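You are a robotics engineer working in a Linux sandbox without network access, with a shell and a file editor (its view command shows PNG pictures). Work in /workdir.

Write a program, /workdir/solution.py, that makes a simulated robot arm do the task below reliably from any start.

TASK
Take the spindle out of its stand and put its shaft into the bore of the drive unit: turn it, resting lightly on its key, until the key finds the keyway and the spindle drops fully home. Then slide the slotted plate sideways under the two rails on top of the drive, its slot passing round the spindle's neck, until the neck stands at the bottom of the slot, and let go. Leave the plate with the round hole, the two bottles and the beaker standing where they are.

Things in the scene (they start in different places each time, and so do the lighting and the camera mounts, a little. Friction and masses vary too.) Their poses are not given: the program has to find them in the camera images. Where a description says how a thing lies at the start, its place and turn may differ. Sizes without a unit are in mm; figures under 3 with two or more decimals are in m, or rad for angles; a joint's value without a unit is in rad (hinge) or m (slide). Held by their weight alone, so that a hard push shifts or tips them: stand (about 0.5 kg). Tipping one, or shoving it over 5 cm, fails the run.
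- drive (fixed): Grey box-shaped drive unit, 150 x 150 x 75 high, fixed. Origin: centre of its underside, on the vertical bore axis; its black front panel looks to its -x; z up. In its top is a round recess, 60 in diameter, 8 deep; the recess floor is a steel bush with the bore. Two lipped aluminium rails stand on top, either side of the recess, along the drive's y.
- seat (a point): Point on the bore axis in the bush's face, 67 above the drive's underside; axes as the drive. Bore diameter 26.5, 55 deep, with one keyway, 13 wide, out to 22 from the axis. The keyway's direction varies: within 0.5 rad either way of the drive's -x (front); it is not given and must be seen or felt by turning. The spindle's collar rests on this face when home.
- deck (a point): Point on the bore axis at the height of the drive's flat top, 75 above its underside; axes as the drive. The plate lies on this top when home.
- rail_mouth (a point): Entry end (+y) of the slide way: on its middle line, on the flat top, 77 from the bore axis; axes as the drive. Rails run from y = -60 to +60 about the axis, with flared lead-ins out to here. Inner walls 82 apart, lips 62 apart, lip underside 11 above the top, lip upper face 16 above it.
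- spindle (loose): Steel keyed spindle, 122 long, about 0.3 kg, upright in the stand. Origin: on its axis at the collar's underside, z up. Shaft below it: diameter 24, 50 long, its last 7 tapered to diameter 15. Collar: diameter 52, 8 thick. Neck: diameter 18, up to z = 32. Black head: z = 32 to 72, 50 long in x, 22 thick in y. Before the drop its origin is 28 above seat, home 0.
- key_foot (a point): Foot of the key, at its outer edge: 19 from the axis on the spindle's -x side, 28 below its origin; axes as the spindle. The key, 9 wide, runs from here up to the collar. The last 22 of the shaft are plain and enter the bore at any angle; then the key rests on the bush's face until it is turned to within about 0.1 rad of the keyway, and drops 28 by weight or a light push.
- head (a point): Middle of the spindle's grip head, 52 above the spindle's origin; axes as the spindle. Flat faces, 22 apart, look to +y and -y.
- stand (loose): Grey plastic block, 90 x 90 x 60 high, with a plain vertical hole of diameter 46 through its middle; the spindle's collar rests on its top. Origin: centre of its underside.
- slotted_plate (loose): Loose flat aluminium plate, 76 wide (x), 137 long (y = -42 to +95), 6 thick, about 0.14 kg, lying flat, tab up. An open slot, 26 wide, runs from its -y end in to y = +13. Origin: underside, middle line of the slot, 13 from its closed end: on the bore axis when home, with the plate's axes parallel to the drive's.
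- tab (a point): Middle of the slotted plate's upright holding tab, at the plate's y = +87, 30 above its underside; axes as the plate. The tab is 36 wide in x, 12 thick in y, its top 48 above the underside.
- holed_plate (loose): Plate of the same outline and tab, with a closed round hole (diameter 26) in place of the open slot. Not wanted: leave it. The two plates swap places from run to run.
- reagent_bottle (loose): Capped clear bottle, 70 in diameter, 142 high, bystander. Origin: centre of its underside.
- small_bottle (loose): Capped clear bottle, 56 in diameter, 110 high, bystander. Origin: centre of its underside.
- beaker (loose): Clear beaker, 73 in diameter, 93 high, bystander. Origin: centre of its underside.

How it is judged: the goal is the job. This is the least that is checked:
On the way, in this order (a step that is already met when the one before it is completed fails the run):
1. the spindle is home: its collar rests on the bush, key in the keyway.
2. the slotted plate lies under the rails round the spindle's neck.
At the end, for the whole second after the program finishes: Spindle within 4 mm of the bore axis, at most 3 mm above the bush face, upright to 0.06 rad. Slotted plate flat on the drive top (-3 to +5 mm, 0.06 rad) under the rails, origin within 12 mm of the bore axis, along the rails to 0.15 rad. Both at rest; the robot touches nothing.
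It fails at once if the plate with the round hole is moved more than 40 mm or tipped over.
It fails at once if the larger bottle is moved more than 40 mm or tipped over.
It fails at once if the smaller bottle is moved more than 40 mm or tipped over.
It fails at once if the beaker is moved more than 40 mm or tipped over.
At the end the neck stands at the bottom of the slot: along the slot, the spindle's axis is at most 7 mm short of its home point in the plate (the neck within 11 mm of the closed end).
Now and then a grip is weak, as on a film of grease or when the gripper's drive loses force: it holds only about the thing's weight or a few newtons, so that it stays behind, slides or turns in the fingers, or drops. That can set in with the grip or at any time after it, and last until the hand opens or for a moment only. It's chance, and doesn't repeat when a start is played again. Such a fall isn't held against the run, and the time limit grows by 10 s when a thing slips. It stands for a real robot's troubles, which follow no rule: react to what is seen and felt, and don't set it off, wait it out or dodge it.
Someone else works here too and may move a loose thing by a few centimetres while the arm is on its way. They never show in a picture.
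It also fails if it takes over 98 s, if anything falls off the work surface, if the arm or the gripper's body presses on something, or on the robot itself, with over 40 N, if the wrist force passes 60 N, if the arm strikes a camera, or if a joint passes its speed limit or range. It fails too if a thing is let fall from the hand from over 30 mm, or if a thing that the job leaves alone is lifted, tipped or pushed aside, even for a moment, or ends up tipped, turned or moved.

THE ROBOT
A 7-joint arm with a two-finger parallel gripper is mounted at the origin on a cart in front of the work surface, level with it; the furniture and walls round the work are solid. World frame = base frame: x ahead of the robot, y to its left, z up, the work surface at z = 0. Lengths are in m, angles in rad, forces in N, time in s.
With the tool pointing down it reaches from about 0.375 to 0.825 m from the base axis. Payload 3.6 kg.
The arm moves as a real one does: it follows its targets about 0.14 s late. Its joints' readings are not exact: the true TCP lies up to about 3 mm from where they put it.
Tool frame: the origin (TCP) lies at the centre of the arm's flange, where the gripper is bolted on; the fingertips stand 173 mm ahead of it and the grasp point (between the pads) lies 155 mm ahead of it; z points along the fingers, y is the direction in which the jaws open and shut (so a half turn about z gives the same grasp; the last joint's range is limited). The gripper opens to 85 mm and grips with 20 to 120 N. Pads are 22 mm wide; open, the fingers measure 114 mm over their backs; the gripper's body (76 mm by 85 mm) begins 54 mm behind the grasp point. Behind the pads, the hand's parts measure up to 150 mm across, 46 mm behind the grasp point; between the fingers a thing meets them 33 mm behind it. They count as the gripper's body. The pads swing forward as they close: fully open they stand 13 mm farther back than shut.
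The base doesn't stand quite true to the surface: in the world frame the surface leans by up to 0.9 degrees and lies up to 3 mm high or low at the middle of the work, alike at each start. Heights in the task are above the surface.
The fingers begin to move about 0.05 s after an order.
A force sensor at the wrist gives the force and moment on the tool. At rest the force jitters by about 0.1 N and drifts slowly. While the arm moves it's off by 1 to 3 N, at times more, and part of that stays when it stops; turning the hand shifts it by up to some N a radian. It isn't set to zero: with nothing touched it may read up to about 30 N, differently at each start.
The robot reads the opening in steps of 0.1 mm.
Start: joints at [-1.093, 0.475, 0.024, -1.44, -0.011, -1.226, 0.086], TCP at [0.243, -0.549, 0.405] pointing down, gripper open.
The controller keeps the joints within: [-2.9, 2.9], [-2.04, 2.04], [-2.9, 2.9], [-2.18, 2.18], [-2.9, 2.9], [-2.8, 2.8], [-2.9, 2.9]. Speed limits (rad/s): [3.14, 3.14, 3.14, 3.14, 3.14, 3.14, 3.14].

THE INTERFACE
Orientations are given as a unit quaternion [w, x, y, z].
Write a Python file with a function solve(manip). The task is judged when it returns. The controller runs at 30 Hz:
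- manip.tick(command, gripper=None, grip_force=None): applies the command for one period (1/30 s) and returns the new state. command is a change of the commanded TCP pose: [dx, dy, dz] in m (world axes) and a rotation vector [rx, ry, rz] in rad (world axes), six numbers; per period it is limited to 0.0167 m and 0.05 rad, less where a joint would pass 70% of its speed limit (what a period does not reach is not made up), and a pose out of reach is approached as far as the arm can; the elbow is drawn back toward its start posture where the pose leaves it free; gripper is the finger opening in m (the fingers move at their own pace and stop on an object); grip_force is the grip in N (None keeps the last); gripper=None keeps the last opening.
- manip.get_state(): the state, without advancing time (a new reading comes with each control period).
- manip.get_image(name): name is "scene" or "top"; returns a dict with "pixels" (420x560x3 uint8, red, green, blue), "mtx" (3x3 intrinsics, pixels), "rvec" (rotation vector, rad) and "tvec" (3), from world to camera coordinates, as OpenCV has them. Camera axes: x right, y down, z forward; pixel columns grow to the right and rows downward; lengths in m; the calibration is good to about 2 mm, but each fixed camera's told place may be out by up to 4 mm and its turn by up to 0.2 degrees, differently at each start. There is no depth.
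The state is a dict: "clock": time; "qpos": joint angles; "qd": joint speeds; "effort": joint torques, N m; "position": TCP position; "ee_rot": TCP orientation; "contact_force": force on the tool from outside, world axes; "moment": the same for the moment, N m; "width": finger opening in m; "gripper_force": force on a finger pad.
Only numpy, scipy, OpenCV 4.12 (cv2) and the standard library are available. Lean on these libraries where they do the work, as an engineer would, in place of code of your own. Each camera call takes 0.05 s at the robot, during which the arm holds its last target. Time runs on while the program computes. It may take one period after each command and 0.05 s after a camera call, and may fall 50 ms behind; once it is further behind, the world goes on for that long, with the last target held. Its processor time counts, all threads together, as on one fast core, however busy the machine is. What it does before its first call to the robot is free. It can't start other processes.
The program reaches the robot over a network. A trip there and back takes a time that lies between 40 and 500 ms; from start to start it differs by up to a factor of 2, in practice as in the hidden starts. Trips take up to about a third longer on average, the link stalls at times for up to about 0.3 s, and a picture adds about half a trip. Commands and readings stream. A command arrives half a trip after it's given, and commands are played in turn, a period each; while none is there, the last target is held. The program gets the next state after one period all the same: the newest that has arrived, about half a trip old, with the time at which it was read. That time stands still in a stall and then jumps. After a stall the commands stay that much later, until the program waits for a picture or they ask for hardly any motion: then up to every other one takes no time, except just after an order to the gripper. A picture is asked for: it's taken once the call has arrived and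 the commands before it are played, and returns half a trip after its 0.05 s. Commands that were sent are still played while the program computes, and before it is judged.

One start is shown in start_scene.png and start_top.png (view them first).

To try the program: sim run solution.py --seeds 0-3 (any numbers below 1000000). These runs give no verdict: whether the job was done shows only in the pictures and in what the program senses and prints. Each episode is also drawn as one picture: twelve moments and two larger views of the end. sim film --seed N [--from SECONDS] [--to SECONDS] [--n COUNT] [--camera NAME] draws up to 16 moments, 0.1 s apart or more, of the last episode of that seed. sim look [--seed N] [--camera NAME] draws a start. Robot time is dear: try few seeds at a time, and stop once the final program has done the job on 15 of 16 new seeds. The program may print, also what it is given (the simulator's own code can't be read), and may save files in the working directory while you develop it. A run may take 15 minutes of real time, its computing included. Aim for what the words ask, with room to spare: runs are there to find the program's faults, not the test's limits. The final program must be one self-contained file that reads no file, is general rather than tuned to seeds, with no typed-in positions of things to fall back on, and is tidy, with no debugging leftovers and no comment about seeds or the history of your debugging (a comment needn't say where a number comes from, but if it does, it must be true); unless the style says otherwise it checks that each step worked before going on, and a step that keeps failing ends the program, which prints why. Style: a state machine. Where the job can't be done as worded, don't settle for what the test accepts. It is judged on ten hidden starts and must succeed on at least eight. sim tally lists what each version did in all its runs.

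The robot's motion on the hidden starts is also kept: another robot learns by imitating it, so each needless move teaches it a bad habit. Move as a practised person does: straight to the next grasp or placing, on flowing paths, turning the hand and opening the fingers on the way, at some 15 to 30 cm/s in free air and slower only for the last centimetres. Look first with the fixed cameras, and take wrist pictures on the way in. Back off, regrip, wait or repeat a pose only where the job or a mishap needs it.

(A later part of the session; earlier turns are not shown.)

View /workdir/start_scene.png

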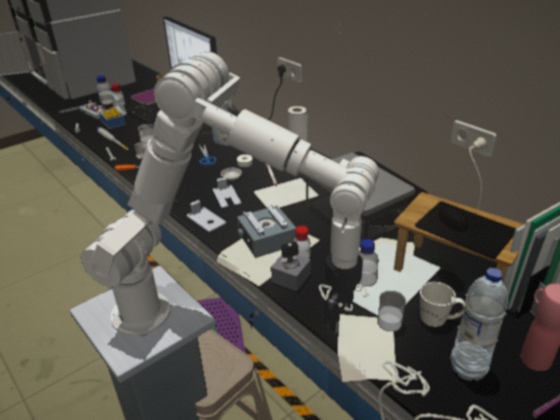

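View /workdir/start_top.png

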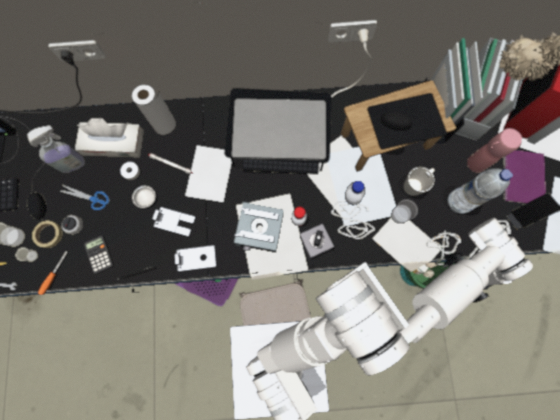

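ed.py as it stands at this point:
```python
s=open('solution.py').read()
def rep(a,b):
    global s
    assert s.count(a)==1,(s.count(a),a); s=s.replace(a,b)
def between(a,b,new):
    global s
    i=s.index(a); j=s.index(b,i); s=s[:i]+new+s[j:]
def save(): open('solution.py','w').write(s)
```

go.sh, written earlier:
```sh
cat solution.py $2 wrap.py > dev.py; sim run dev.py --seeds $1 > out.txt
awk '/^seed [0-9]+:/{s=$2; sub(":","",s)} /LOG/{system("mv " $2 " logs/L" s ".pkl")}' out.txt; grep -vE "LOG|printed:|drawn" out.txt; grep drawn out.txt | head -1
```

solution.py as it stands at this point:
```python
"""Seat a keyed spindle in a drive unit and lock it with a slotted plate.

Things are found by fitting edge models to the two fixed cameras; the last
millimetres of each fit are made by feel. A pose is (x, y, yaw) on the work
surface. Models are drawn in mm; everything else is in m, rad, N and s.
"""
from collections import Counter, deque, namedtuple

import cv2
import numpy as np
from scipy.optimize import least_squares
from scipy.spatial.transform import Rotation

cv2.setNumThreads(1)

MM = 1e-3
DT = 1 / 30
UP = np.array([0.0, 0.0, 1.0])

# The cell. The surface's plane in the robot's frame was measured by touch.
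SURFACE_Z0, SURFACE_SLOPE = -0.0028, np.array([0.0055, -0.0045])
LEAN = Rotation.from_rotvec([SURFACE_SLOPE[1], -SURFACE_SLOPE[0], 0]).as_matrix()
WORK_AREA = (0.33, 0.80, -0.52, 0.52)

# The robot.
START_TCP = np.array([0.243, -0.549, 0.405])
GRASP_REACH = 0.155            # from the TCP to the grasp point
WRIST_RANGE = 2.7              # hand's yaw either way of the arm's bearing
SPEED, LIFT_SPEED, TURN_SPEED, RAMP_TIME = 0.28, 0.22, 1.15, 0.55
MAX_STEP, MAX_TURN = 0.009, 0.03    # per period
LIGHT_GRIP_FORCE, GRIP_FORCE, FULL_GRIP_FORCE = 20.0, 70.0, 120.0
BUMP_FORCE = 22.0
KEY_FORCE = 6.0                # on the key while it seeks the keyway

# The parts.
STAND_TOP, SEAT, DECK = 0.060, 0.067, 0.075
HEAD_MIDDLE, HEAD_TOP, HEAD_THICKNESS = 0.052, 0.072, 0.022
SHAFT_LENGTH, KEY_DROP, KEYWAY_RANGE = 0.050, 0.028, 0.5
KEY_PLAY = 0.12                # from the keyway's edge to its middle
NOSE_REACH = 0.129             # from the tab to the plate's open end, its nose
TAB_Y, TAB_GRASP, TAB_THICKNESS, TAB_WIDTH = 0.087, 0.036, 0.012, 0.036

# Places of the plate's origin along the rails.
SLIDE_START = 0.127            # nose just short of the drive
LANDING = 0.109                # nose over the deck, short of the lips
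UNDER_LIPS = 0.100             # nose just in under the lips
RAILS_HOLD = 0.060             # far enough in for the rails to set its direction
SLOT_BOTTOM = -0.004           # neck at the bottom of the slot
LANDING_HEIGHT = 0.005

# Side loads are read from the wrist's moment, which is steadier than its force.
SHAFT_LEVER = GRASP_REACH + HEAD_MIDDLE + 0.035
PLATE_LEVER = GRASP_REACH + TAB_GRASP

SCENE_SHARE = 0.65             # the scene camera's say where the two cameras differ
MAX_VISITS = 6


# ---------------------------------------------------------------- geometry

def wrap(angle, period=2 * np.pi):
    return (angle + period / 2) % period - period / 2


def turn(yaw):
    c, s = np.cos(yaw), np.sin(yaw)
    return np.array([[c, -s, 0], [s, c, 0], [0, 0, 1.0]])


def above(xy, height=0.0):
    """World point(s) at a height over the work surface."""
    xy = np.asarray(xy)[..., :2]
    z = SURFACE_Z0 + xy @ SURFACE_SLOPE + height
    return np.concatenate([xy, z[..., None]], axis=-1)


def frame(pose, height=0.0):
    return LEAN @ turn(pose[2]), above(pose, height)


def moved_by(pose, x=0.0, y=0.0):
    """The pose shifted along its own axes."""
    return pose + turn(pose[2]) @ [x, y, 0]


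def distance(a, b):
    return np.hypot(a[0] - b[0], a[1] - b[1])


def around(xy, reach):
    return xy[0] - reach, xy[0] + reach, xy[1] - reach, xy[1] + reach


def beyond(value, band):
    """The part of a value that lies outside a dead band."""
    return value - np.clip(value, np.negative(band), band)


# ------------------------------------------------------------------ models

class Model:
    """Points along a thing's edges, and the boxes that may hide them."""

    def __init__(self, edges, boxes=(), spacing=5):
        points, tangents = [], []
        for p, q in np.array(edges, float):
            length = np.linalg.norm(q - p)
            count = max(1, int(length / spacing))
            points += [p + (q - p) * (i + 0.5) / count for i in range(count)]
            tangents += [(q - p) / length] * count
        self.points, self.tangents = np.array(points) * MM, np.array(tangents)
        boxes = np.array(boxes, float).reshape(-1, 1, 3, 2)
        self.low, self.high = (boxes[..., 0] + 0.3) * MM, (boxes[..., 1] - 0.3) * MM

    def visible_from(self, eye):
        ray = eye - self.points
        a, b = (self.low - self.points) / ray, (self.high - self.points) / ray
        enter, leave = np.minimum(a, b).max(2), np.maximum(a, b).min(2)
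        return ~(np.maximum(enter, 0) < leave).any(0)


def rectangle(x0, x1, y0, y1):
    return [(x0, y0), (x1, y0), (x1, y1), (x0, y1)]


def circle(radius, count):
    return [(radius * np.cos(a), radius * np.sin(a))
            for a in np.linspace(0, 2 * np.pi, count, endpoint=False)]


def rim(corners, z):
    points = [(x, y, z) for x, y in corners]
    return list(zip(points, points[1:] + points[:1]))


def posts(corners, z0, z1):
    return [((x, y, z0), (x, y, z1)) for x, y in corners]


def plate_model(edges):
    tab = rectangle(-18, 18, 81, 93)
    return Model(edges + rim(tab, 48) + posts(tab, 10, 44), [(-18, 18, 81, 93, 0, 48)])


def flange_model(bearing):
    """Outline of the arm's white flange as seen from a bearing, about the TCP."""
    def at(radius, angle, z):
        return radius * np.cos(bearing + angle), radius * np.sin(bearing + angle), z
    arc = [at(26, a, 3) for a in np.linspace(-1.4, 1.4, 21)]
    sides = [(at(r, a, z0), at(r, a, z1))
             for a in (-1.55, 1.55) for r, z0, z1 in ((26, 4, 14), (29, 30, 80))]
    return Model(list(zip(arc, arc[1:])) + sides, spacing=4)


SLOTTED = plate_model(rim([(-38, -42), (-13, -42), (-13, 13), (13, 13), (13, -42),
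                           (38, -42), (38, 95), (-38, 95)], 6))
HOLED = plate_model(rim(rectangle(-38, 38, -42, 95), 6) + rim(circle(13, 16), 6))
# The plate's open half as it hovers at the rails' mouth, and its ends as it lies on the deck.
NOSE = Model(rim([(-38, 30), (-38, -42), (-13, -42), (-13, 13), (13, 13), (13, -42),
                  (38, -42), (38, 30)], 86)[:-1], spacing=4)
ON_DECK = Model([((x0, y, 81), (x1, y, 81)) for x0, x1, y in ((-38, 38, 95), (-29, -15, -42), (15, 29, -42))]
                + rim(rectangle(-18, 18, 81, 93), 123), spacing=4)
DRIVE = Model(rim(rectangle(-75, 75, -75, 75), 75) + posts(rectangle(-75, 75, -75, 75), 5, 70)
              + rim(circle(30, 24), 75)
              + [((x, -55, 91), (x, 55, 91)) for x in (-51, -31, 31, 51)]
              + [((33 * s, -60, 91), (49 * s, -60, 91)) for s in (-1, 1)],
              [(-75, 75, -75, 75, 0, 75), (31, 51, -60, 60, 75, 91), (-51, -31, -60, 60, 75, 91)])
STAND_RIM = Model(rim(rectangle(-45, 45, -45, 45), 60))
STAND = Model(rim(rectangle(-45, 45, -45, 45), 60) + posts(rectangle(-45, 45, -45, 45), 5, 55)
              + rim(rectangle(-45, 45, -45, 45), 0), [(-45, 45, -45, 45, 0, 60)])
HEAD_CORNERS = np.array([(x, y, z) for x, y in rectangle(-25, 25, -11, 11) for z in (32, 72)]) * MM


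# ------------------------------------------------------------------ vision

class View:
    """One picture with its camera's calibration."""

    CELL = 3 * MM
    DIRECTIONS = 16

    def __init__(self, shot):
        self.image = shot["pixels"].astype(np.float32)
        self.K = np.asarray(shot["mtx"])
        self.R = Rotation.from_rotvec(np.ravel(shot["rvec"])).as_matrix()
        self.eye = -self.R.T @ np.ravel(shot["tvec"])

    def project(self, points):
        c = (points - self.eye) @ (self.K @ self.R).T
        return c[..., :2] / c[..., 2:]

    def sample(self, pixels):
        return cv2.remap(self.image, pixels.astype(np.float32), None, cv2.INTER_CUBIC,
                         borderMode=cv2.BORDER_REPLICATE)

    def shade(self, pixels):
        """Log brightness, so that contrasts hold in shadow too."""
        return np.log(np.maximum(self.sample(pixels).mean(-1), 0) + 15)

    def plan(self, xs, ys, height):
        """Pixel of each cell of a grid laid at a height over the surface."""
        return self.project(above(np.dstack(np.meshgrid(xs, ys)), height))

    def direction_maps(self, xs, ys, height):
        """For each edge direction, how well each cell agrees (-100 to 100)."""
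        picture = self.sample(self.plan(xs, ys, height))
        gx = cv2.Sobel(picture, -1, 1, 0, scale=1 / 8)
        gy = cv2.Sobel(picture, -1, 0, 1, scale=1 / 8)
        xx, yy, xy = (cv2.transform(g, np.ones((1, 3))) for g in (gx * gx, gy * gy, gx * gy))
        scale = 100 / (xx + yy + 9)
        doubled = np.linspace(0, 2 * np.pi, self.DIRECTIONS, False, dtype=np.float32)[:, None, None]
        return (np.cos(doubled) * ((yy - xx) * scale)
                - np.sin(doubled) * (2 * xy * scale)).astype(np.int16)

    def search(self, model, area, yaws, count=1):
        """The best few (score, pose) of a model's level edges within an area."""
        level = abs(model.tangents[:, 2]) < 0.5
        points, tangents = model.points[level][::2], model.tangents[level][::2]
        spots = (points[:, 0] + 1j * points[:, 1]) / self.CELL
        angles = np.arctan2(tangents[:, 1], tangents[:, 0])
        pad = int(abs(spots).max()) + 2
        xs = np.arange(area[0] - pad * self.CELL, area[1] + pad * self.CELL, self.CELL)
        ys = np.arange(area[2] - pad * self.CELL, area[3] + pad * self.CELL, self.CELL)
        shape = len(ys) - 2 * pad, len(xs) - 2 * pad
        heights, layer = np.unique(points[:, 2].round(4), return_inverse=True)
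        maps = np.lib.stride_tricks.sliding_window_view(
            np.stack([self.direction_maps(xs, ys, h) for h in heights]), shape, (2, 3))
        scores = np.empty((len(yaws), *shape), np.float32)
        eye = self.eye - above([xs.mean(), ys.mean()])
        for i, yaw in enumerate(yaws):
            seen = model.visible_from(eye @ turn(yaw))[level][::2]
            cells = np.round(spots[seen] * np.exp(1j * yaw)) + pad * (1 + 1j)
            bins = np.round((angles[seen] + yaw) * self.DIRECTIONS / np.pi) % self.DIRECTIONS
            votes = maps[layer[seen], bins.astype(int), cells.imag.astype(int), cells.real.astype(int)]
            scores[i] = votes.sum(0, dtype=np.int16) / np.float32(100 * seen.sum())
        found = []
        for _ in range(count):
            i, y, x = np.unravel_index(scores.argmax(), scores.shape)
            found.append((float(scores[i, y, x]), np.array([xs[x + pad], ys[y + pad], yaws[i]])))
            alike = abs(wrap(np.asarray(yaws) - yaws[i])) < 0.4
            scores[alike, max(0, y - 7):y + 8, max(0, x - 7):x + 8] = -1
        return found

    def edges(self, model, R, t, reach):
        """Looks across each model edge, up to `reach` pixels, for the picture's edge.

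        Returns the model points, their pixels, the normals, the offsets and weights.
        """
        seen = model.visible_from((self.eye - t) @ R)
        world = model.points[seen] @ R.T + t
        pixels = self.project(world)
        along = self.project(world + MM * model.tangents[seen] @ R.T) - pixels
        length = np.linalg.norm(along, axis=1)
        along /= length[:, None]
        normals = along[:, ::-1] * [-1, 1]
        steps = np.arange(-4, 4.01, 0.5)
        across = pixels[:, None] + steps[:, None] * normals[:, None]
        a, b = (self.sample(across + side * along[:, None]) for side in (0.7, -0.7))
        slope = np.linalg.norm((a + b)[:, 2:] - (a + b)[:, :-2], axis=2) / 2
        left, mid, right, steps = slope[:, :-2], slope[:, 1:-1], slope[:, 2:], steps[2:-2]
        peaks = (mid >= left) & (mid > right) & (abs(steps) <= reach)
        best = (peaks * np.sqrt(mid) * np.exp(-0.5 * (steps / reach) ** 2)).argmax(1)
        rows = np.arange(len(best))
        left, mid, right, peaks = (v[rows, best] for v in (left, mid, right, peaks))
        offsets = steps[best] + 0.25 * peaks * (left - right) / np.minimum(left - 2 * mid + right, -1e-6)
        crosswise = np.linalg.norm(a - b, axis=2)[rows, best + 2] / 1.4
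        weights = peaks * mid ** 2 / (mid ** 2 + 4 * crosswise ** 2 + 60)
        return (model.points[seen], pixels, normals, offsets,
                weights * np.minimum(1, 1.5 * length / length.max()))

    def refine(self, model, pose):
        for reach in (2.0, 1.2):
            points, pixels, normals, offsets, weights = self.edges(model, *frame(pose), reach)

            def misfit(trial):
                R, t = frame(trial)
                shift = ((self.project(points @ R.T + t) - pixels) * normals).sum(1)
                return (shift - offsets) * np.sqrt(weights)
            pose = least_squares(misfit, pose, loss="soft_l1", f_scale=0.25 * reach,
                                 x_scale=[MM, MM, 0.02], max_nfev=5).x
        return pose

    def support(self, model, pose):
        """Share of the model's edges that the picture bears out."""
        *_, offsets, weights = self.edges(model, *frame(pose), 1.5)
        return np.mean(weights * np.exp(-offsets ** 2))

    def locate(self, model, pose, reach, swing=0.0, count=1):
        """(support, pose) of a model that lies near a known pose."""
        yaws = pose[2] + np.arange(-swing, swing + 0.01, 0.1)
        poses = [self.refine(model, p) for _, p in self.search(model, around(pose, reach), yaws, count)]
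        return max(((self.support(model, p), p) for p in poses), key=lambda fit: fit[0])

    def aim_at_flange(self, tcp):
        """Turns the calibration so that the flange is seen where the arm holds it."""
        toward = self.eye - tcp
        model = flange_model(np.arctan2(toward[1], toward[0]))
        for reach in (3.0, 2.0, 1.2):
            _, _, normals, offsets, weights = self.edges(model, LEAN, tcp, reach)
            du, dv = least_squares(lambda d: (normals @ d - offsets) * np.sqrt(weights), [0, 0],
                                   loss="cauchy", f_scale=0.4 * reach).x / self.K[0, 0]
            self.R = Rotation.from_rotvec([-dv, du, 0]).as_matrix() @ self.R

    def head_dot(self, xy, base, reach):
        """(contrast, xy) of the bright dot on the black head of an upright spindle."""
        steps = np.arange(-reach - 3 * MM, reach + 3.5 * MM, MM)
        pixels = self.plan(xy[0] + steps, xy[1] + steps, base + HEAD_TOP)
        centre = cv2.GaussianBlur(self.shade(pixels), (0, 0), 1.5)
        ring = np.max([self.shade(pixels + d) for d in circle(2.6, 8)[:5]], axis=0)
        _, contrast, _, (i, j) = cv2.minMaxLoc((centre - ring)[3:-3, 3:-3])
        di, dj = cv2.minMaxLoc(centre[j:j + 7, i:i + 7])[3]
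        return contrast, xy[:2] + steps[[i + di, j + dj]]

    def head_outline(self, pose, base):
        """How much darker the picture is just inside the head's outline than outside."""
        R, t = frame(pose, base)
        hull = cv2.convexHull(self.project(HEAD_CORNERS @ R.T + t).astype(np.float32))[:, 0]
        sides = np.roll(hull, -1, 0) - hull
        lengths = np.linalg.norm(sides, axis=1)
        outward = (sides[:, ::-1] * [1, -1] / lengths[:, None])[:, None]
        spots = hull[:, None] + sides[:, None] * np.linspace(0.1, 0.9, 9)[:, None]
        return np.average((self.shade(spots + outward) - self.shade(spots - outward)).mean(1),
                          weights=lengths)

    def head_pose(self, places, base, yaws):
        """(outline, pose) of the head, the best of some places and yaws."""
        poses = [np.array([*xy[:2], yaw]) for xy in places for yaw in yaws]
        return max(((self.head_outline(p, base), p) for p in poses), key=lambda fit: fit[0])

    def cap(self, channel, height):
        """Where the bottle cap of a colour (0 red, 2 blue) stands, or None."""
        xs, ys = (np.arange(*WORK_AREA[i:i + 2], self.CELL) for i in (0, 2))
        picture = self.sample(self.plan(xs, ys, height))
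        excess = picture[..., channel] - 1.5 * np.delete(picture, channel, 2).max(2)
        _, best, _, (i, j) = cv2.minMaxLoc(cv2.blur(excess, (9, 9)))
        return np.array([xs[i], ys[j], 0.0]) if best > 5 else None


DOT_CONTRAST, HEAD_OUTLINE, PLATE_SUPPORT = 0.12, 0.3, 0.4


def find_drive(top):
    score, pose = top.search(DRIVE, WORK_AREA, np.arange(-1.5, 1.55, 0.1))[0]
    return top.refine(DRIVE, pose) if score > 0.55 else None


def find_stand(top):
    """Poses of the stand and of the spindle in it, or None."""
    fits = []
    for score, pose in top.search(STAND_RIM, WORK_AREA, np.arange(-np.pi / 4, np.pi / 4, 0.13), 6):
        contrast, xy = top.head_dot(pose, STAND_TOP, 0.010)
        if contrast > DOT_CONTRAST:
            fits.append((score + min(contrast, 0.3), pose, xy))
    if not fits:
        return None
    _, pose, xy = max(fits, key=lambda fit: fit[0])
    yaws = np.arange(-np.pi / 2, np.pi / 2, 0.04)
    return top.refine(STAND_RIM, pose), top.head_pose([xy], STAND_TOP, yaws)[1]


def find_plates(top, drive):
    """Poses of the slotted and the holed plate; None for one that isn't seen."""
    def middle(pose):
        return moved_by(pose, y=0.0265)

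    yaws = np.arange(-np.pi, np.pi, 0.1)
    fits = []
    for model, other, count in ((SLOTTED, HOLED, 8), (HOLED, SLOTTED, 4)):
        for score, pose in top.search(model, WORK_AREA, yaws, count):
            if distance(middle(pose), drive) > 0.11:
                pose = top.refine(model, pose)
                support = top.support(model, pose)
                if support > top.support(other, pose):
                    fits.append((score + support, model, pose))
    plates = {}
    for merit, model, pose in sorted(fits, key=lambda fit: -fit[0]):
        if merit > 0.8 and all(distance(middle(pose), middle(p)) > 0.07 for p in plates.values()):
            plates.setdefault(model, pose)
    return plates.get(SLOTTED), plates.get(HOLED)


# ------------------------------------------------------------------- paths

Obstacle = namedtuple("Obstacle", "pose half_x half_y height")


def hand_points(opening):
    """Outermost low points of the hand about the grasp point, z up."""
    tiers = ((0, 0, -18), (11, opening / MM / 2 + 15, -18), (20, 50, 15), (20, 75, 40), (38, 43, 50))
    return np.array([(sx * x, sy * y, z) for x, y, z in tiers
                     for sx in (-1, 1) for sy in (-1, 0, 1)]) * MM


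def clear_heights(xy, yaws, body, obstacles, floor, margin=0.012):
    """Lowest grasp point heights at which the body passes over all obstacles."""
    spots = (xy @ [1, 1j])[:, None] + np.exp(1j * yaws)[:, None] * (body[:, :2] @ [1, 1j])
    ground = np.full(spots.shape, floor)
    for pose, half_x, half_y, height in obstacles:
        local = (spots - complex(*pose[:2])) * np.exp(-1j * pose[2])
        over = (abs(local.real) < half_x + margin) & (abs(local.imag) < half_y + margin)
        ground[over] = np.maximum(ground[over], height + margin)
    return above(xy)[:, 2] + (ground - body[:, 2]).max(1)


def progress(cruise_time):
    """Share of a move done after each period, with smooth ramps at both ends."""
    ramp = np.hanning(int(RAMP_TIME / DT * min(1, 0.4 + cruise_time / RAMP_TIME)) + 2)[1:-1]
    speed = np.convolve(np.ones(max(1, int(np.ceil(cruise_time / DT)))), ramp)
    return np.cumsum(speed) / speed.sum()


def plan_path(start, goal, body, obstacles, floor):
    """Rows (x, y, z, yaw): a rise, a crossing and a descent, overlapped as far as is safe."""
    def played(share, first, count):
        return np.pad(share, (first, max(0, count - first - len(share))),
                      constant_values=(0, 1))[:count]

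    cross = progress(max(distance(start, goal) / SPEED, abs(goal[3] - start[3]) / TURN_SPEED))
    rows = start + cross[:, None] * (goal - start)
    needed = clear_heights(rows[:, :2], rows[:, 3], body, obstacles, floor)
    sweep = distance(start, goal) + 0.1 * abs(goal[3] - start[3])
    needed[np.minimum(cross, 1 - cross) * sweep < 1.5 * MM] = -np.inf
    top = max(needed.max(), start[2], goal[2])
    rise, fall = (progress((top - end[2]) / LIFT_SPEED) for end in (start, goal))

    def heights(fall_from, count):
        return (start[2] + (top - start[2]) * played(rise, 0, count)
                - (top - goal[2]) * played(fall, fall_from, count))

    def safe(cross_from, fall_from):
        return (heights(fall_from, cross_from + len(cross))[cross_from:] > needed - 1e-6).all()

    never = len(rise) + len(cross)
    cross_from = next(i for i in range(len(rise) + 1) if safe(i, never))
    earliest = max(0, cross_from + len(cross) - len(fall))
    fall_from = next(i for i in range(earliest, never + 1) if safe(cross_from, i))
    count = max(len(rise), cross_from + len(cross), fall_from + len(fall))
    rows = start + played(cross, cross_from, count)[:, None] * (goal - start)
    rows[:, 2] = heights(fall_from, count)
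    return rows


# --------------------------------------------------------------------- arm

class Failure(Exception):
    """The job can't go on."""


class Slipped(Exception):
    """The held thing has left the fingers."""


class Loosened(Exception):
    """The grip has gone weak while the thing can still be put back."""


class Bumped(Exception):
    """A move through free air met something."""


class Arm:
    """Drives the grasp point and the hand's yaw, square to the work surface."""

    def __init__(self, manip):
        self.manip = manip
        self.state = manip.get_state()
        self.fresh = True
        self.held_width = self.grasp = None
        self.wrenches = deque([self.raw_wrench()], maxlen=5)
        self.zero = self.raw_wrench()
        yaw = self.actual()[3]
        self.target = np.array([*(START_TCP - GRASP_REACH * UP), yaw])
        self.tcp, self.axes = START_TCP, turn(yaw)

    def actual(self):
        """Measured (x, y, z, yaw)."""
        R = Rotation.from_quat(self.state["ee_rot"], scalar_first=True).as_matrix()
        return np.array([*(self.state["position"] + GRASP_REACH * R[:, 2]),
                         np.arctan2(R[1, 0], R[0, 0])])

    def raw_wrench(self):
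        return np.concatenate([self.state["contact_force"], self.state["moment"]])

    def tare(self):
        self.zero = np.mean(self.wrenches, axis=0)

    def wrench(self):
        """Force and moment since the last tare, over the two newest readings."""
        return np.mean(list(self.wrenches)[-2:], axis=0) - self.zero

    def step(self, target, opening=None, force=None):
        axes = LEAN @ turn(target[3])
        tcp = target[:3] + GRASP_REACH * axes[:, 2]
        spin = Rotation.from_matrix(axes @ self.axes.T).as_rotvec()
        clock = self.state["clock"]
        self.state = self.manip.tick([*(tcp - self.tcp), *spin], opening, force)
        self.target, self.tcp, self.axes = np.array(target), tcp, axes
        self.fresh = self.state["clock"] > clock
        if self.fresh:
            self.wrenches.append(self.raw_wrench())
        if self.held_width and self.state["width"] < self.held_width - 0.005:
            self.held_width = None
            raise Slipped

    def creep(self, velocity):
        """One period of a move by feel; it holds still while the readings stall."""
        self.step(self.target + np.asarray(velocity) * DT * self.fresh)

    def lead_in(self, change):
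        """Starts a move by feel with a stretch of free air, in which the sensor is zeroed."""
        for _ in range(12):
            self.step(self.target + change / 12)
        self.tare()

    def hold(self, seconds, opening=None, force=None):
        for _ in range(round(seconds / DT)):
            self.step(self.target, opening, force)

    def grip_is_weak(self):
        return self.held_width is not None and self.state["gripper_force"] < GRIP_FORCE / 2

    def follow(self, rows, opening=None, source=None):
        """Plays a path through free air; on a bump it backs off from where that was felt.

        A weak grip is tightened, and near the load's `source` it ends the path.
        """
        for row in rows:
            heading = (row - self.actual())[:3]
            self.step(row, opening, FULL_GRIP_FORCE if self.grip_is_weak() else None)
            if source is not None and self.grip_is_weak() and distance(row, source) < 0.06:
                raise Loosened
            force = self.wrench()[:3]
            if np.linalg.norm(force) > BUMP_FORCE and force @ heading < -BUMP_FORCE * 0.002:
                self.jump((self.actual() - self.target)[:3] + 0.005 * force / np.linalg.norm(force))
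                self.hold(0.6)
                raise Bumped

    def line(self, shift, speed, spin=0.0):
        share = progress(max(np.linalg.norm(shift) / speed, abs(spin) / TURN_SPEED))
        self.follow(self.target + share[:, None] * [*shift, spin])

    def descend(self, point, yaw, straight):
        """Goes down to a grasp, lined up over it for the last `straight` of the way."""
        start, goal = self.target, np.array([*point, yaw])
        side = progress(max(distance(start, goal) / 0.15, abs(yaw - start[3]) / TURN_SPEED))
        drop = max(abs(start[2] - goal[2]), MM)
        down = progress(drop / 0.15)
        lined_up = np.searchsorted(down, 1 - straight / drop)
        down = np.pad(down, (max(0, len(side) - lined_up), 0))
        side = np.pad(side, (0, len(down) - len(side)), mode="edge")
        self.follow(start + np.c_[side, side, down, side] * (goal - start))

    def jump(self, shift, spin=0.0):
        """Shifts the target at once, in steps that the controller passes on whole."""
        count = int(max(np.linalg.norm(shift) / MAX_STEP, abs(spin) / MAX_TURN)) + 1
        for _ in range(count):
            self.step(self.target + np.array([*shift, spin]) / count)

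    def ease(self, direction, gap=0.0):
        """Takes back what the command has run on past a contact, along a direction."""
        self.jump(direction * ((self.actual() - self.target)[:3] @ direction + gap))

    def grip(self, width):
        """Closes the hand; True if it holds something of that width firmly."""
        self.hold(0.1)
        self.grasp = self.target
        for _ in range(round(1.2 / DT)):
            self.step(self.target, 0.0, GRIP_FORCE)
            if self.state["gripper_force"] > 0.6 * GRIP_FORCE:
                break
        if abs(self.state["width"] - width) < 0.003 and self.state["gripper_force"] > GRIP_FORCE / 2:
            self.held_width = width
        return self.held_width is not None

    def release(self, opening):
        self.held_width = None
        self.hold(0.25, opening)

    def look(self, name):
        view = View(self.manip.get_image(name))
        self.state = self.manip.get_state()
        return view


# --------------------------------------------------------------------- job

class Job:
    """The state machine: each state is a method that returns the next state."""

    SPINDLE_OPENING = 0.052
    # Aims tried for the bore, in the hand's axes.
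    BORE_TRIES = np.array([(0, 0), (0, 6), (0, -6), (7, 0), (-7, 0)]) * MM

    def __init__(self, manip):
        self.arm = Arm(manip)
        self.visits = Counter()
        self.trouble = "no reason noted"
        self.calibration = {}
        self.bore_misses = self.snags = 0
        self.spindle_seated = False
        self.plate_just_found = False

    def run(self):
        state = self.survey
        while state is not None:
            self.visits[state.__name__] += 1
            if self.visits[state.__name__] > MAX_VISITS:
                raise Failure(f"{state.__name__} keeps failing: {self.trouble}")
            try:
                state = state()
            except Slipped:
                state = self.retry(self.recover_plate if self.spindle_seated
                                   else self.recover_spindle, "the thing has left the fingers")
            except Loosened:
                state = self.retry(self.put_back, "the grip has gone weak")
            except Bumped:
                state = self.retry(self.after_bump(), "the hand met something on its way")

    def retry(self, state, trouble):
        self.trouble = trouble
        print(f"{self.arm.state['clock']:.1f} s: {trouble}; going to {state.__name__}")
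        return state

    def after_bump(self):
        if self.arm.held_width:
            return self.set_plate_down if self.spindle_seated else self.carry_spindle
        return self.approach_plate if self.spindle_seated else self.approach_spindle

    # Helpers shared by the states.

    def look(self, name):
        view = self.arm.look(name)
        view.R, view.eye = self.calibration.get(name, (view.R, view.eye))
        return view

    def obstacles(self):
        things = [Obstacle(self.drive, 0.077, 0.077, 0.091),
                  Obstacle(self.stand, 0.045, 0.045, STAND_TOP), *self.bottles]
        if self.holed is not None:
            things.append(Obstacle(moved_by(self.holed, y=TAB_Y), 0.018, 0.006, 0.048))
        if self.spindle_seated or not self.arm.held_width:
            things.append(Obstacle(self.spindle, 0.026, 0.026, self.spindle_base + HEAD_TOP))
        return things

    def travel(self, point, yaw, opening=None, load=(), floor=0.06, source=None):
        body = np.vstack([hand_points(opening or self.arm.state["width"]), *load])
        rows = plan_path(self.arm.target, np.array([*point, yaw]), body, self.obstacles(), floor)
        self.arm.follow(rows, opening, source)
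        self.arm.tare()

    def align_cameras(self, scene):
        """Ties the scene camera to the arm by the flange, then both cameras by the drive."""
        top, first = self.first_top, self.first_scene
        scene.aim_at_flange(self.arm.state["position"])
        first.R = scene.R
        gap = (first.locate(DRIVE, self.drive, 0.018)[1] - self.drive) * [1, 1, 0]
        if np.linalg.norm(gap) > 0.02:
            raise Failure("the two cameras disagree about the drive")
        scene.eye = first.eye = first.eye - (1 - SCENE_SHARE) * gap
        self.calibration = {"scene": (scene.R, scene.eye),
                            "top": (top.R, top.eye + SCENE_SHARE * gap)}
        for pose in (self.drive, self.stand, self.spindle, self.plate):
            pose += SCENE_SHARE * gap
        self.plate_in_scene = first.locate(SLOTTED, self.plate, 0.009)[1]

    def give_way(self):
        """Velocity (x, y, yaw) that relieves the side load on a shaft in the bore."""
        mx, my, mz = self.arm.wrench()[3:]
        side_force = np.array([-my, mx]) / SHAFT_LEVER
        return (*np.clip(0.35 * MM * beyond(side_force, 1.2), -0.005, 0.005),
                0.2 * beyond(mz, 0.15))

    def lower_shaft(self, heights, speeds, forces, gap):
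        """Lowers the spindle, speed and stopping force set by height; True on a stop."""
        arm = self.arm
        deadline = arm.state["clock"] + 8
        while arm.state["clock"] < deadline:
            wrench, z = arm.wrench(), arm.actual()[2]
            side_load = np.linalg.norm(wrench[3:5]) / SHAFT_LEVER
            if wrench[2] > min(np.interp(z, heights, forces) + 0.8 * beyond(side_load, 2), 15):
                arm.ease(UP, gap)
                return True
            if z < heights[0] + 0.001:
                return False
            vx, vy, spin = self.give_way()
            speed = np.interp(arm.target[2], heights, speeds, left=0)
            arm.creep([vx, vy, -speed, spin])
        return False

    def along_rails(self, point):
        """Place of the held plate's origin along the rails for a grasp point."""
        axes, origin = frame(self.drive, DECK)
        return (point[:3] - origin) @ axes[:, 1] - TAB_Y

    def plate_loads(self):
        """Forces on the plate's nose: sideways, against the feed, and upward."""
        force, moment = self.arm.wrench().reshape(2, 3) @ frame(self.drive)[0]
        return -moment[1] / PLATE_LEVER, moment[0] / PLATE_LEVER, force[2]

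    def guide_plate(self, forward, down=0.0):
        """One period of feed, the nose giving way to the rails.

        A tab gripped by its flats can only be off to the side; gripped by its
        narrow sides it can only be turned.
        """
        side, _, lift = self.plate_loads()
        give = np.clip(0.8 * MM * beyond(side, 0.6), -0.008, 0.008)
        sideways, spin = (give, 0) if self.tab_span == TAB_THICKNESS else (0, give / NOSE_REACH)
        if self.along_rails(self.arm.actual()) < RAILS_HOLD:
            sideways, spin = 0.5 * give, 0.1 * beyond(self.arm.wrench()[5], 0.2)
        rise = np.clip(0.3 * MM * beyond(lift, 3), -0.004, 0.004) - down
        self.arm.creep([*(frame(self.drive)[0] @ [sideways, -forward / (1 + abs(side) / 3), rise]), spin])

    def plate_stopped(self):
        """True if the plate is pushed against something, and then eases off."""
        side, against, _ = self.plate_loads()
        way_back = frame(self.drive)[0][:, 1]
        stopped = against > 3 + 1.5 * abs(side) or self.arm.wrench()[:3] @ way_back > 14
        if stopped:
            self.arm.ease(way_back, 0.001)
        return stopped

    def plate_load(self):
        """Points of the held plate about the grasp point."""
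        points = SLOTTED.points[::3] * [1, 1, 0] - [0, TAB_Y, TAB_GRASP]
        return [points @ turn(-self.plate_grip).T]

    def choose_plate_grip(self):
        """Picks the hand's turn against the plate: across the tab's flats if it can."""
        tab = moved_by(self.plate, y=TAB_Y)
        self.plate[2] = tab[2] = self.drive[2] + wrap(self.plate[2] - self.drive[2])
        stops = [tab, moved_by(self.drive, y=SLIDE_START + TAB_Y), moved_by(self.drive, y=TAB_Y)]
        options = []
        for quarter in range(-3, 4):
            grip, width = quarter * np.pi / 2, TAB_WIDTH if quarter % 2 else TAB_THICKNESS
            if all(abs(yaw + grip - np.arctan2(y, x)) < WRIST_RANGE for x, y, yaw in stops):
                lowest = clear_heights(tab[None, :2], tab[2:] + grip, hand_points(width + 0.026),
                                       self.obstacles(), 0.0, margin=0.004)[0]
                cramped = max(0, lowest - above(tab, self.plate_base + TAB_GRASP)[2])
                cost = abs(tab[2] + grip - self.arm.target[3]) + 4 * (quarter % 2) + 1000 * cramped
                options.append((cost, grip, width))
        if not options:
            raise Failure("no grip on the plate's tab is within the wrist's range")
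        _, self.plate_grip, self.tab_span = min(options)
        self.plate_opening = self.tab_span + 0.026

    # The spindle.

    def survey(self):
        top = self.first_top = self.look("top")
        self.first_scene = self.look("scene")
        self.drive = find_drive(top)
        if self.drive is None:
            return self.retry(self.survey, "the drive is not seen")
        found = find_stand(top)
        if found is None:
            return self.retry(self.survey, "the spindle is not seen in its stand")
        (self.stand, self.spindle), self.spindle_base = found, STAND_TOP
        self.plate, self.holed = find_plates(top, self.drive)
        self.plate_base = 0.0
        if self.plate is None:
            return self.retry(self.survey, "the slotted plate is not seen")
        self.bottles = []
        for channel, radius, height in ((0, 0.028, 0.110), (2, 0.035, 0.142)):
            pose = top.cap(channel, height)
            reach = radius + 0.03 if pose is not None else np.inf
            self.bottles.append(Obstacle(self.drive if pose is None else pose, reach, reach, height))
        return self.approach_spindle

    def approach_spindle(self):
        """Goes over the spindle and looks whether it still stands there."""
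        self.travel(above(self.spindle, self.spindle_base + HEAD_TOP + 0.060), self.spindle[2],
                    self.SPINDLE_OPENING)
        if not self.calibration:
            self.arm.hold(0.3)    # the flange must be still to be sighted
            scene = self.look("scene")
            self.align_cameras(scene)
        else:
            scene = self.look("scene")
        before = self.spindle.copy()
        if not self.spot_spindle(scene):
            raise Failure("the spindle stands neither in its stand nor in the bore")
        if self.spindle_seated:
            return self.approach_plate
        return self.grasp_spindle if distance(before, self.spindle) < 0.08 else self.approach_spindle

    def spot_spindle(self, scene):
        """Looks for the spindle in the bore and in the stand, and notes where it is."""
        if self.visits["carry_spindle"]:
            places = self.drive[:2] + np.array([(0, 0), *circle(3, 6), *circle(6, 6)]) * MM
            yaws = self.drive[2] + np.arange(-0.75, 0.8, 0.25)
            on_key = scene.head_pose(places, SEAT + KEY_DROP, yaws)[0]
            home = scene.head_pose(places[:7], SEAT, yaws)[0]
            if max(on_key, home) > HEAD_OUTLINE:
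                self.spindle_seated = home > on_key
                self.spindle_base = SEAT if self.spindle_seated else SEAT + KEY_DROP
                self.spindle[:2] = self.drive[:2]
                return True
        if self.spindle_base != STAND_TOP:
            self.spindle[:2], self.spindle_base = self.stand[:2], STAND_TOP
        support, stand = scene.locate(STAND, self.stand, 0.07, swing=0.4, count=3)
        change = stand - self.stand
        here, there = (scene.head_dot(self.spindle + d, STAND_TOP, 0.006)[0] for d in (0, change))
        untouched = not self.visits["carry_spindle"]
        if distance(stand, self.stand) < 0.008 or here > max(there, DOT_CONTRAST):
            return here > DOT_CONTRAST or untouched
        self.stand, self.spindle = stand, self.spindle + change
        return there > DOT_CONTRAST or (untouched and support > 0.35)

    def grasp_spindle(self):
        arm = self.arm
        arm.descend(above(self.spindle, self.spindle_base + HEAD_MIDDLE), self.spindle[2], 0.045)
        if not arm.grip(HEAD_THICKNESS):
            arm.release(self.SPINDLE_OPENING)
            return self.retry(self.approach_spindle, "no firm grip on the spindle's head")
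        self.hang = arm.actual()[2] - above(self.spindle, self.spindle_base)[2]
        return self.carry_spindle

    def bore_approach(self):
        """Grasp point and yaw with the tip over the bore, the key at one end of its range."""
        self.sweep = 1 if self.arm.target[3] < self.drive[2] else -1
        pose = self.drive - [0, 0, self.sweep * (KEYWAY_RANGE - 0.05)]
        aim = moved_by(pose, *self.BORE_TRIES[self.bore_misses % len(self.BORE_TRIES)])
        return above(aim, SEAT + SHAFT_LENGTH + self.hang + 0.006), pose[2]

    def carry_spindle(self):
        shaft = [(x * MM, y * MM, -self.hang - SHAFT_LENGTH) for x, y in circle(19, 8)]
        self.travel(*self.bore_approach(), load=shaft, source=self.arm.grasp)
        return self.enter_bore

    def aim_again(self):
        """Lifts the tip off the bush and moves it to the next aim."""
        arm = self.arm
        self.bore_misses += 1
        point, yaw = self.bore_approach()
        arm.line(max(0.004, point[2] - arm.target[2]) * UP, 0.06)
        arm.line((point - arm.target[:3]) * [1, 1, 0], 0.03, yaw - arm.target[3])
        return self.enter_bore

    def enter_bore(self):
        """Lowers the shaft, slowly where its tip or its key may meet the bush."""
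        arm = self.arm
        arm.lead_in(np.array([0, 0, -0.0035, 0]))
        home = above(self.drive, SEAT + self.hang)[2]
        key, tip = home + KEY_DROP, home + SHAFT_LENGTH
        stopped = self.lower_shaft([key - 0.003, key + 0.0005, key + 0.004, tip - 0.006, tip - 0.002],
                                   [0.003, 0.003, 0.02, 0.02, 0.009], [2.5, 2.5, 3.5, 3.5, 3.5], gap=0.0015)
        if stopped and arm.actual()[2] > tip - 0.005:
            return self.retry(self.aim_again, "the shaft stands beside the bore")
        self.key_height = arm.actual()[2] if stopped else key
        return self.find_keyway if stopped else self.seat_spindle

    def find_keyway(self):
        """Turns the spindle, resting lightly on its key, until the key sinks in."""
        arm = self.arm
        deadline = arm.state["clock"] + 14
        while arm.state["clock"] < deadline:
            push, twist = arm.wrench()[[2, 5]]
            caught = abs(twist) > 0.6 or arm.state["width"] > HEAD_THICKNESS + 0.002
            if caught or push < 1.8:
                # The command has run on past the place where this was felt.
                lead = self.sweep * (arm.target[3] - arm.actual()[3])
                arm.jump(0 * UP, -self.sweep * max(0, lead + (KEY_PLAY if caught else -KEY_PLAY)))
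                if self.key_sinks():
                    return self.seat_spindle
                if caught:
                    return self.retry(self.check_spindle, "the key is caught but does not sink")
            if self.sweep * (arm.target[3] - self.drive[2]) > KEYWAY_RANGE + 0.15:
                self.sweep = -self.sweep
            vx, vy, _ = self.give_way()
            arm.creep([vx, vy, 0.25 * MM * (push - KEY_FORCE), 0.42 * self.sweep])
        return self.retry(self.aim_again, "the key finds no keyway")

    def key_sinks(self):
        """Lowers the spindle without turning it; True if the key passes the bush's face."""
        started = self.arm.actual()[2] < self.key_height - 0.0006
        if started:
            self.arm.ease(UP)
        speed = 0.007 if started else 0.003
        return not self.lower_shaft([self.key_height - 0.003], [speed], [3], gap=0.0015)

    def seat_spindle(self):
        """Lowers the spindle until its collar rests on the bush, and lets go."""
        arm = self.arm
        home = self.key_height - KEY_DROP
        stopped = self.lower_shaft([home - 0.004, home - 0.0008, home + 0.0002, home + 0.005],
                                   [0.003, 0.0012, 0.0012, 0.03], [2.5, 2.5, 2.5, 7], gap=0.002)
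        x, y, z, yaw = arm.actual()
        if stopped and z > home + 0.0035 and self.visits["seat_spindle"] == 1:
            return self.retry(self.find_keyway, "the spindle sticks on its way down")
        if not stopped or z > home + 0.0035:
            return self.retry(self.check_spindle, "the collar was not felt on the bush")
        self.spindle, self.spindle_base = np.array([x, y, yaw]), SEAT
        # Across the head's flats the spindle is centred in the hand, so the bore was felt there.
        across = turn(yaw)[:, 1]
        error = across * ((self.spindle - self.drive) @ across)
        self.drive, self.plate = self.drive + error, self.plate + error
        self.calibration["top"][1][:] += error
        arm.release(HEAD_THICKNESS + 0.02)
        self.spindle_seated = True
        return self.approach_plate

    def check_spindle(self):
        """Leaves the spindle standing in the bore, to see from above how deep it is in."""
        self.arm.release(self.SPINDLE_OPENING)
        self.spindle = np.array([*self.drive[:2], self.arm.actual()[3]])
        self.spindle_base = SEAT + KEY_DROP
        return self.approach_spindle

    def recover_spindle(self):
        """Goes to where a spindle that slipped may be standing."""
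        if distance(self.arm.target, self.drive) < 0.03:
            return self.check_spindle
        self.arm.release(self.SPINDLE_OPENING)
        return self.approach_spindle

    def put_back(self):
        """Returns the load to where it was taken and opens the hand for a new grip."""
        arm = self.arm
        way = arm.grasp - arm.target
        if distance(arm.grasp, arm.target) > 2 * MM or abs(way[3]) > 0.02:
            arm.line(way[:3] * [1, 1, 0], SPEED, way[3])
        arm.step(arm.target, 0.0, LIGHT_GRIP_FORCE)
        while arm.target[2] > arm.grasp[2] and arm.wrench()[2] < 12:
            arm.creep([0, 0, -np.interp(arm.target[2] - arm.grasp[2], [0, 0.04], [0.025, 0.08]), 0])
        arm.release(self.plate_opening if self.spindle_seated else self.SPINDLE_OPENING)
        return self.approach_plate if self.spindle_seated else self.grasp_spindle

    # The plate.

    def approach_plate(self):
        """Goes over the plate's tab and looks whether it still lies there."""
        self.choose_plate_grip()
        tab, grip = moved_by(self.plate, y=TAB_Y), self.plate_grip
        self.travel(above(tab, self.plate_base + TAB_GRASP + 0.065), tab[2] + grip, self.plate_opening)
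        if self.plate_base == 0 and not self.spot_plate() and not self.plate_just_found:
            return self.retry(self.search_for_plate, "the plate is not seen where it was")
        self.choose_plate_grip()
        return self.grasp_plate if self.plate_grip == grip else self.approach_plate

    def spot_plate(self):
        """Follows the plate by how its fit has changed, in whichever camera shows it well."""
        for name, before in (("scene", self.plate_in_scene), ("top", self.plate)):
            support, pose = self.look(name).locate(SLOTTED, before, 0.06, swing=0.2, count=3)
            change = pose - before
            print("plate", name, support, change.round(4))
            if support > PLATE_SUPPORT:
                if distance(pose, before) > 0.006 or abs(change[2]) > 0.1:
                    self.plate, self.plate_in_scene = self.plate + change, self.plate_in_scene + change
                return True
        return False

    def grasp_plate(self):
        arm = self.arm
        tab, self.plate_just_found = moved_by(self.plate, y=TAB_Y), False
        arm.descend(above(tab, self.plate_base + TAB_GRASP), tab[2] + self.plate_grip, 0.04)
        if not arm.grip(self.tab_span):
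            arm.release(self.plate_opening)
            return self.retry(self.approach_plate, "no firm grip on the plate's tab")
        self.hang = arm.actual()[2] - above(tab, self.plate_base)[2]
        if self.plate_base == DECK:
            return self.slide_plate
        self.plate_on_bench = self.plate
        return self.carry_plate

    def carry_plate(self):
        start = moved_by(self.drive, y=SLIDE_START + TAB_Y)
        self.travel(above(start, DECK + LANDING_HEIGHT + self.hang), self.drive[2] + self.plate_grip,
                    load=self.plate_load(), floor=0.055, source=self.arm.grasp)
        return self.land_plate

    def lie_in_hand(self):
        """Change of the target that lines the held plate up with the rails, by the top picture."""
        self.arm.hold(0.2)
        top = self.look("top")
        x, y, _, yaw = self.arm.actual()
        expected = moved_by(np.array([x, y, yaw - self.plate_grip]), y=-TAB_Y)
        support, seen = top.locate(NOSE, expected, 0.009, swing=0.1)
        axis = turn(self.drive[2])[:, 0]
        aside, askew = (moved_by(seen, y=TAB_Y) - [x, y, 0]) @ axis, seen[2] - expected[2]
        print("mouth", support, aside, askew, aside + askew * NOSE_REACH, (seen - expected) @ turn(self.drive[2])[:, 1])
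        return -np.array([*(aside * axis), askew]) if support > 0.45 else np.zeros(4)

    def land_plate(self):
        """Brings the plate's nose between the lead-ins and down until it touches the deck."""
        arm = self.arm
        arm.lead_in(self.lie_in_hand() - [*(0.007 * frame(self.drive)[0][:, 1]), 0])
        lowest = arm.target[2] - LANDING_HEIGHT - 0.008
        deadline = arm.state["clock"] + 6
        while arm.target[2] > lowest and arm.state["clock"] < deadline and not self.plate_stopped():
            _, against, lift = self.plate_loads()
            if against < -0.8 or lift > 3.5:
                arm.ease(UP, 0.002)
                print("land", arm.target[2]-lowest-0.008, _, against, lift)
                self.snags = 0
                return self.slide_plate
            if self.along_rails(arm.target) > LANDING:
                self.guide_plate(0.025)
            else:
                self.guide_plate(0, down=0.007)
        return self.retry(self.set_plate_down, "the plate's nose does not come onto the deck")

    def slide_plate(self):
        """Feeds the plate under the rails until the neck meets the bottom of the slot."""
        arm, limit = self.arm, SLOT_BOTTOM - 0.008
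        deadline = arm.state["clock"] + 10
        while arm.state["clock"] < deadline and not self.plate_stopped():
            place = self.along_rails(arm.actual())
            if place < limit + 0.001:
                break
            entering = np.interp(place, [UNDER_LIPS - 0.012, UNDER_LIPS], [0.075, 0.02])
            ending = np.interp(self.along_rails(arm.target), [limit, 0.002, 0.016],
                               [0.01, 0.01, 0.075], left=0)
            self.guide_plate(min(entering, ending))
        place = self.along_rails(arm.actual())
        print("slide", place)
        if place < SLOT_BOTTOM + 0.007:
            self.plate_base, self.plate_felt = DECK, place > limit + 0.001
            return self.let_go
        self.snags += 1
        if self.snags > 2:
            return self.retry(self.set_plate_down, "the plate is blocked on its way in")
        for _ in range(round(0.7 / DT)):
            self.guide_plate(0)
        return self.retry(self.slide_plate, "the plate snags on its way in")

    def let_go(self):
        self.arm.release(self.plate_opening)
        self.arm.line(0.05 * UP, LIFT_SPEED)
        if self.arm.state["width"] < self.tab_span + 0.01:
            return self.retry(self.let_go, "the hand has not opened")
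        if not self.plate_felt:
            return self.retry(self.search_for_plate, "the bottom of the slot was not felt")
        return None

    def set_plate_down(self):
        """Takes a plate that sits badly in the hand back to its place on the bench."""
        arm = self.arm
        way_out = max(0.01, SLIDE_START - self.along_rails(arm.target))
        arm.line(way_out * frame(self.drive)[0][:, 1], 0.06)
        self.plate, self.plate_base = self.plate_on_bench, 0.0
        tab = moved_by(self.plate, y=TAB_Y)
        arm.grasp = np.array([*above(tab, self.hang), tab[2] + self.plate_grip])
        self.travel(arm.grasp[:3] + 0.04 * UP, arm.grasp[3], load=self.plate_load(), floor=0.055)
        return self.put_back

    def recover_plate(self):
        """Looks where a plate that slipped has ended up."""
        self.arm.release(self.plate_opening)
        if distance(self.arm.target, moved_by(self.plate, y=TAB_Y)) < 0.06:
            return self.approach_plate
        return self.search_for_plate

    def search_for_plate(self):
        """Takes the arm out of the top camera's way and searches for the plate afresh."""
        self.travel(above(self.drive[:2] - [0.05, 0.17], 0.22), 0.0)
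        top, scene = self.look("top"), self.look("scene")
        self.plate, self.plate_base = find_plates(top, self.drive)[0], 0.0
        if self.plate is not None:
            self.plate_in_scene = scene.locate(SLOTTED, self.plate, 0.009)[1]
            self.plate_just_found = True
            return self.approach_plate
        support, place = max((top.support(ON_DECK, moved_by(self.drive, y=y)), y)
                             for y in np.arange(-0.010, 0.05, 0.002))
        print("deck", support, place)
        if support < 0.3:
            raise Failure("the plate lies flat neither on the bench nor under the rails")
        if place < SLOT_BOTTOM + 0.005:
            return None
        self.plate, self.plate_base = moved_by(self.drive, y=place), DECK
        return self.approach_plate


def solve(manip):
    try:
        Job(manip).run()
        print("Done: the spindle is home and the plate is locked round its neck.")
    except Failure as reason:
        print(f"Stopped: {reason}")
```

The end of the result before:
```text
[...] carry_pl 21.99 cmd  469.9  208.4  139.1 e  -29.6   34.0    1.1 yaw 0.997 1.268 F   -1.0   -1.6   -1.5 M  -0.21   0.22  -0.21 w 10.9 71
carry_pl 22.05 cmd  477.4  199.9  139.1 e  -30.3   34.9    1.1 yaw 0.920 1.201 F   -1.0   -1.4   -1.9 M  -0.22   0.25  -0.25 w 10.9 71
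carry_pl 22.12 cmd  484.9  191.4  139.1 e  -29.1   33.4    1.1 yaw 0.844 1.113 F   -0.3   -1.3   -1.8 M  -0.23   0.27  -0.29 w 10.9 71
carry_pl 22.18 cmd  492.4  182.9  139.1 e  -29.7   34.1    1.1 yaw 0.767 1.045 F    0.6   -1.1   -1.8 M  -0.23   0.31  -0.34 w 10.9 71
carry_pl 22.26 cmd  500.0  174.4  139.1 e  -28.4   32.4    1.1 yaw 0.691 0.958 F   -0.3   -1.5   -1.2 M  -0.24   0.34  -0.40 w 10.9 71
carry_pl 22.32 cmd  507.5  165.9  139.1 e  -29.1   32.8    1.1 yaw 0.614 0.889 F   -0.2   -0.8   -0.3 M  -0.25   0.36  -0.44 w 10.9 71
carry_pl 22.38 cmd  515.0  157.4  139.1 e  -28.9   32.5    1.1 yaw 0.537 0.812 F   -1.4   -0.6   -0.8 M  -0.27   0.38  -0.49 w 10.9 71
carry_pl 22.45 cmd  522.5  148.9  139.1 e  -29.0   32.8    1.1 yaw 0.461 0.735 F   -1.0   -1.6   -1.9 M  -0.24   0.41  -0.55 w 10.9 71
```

```bash
cd /workdir && python - <<'EOF'
from ed import *
rep("KEY_FORCE = 6.0                # on the key while it seeks the keyway","KEY_FORCE, KEY_FORCE_BAND = 9.5, 3.0    # on the key while it seeks the keyway")
rep("arm.creep([vx, vy, 0.25 * MM * (push - KEY_FORCE), 0.42 * self.sweep])","arm.creep([vx, vy, 0.3 * MM * beyond(push - KEY_FORCE, KEY_FORCE_BAND), 0.42 * self.sweep])")
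rep("[2.5, 2.5, 3.5, 3.5, 3.5], gap=0.0015)","[2.5, 2.5, 3.5, 3.5, 3.5], gap=0.0012)")
rep("[speed], [3], gap=0.0015)","[speed], [3], gap=0.0012)")
save()
EOF
cat > x2.py <<'EOF'

# injection A: let go while resting on the key; later pretend the slide snags for good once (set_plate_down)
_fk=Job.find_keyway
def find_keyway(self):
    if self.visits['find_keyway']==1:
        self.arm.hold(0.5); raise Slipped
    return _fk(self)
Job.find_keyway=find_keyway
_sl=Job.slide_plate
def slide_plate(self):
    if self.visits['slide_plate']==1:
        for _ in range(40): self.guide_plate(0.02)
        return self.retry(self.set_plate_down,'injected')
    return _sl(self)
Job.slide_plate=slide_plate
_hp=View.head_pose
def hp(self,pl,b,y):
    r=_hp(self,pl,b,y); print('head',b,r); return r
View.head_pose=hp
EOF
cat > x3.py <<'EOF'

# injection B: weak grip on the spindle at lift-off; the plate is let go half way in
_cs=Job.carry_spindle
def carry_spindle(self):
    if self.visits['carry_spindle']==1:
        t0=self.arm.state['clock']; self.arm.grip_is_weak=lambda: self.arm.state['clock']>t0+0.7
        try: return _cs(self)
        finally: del self.arm.grip_is_weak
    return _cs(self)
Job.carry_spindle=carry_spindle
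_gp=Job.guide_plate
def gp(self,*a,**k):
    if self.visits['slide_plate']==1 and self.along_rails(self.arm.target)<0.035:
        self.arm.hold(0.3); raise Slipped
    return _gp(self,*a,**k)
Job.guide_plate=gp
EOF
bash go.sh 11 x2.py && bash go.sh 12 x3.py
```

```text
seed 11: ran (55.64 s, 0.38 s of it while the program computed)
  peaks (forces smoothed over 0.04 s; joint_speed as a share of its limit): {'wrist_N': 17.8, 'joint_speed': 0.42}
    head 0.06 (np.float32(0.6022573), array([ 0.588     , -0.254     ,  0.26920367]))
    10.9 s: the thing has left the fingers; going to recover_spindle
    head 0.095 (np.float32(0.7375371), array([0.5225018 , 0.03918926, 0.468144  ]))
    head 0.067 (np.float32(0.18072541), array([0.5180018 , 0.04698349, 0.468144  ]))
    21.3 s: the spindle sticks on its way down; going to find_keyway
    22.7 s: the collar was not felt on the bush; going to check_spindle
    head 0.095 (np.float32(0.1978659), array([0.5165018 , 0.03918926, 0.218144  ]))
    head 0.067 (np.float32(0.6965934), array([0.5195018 , 0.04438541, 0.218144  ]))
    plate scene 0.43323525617561565 [-0.0029 -0.0001  0.0228]
    mouth 0.7376169283417355 -0.0005874209235119331 0.0037977642542151857 -9.750933471817415e-05 -0.0015531595473653491
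    land 0.0014703551472260781 0.023702928952705538 -1.072300156855633 2.179486142770368
    33.4 s: injected; going to set_plate_down
    plate scene 0.47393497943261464 [-0.002   0.0014 -0.0128]
    40.6 s: the grip has gone weak; going to put_back
    plate scene 0.47557465566521895 [-0.0022  0.0012 -0.0066]
    mouth 0.7417910359438599 -0.0004982798317040763 0.0010808818546865218 -0.000358846072449515 -0.001528318892356099
    land 0.0015967500142774274 0.0037923260683342492 -0.8290403175043726 1.69937671753782
    slide -0.005078318833261458
    Done: the spindle is home and the plate is locked round its neck.
    approach_spindle@0.9(4N) grasp_spindle@3.7(6N) carry_spindle@5.4(6N) enter_bore@7.7(6N) find_keyway@10.4(17N) check_spindle@10.9(14N) approach_spindle@11.2(9N) grasp_spindle@12.6(9N) carry_spindle@14.3(7N) enter_bore@14.7(9N) find_keyway@17.4(8N) seat_spindle@20.8(8N) find_keyway@21.4(8N) seat_spindle@21.8(12N) check_spindle@22.7(20N) approach_spindle@23.0(20N) approach_plate@24.4(3N) grasp_plate@26.0(2N) carry_plate@27.5(16N) land_plate@29.5(3N) slide_plate@32.1(10N) set_plate_down@33.5(2N) put_back@36.5(2N) approach_plate@37.7(3N) grasp_plate@38.8(21N) carry_plate@40.4(8N) put_back@40.6(2N) approach_plate@41.2(2N) grasp_plate@42.3(3N) carry_plate@43.9(8N) land_plate@45.9(3N) slide_plate@48.6(9N) let_go@52.6(10N)
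1 run
seed 11 drawn, picture: /workdir/pics/film_50_11.png
seed 12: ran (43.27 s, 0.46 s of it while the program computed)
  peaks (forces smoothed over 0.04 s; joint_speed as a share of its limit): {'wrist_N': 34.96, 'joint_speed': 0.62}
    5.9 s: the grip has gone weak; going to put_back
    plate scene 0.635318327272213 [-0.      0.0001  0.0054]
    22.9 s: the grip has gone weak; going to put_back
    plate scene 0.6499445316629785 [-0.0012 -0.001  -0.0144]
    mouth 0.6758990150903099 -0.000624021450537999 -0.0029189331628415582 -0.00100056382854456 -0.0028948415484186993
    land 0.0018186185122880463 0.032085032030174 -0.9382809672515618 1.6464132702186698
    32.9 s: the thing has left the fingers; going to recover_plate
    deck 0.5250715397804192 0.01
    slide -0.004738661633732669
    Done: the spindle is home and the plate is locked round its neck.
    approach_spindle@0.8(4N) grasp_spindle@3.7(11N) carry_spindle@5.2(5N) put_back@6.0(5N) grasp_spindle@8.1(13N) carry_spindle@9.1(6N) enter_bore@11.4(10N) find_keyway@14.2(13N) seat_spindle@16.9(29N) approach_plate@18.6(6N) grasp_plate@21.0(2N) carry_plate@22.5(6N) put_back@22.9(3N) approach_plate@23.9(2N) grasp_plate@25.0(17N) carry_plate@26.4(5N) land_plate@28.1(3N) slide_plate@30.7(8N) recover_plate@32.9(1N) search_for_plate@33.2(3N) approach_plate@35.5(6N) grasp_plate@37.0(55N) slide_plate@38.5(18N) let_go@40.5(5N)
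1 run
seed 12 drawn, picture: /workdir/pics/film_51_12.png
```

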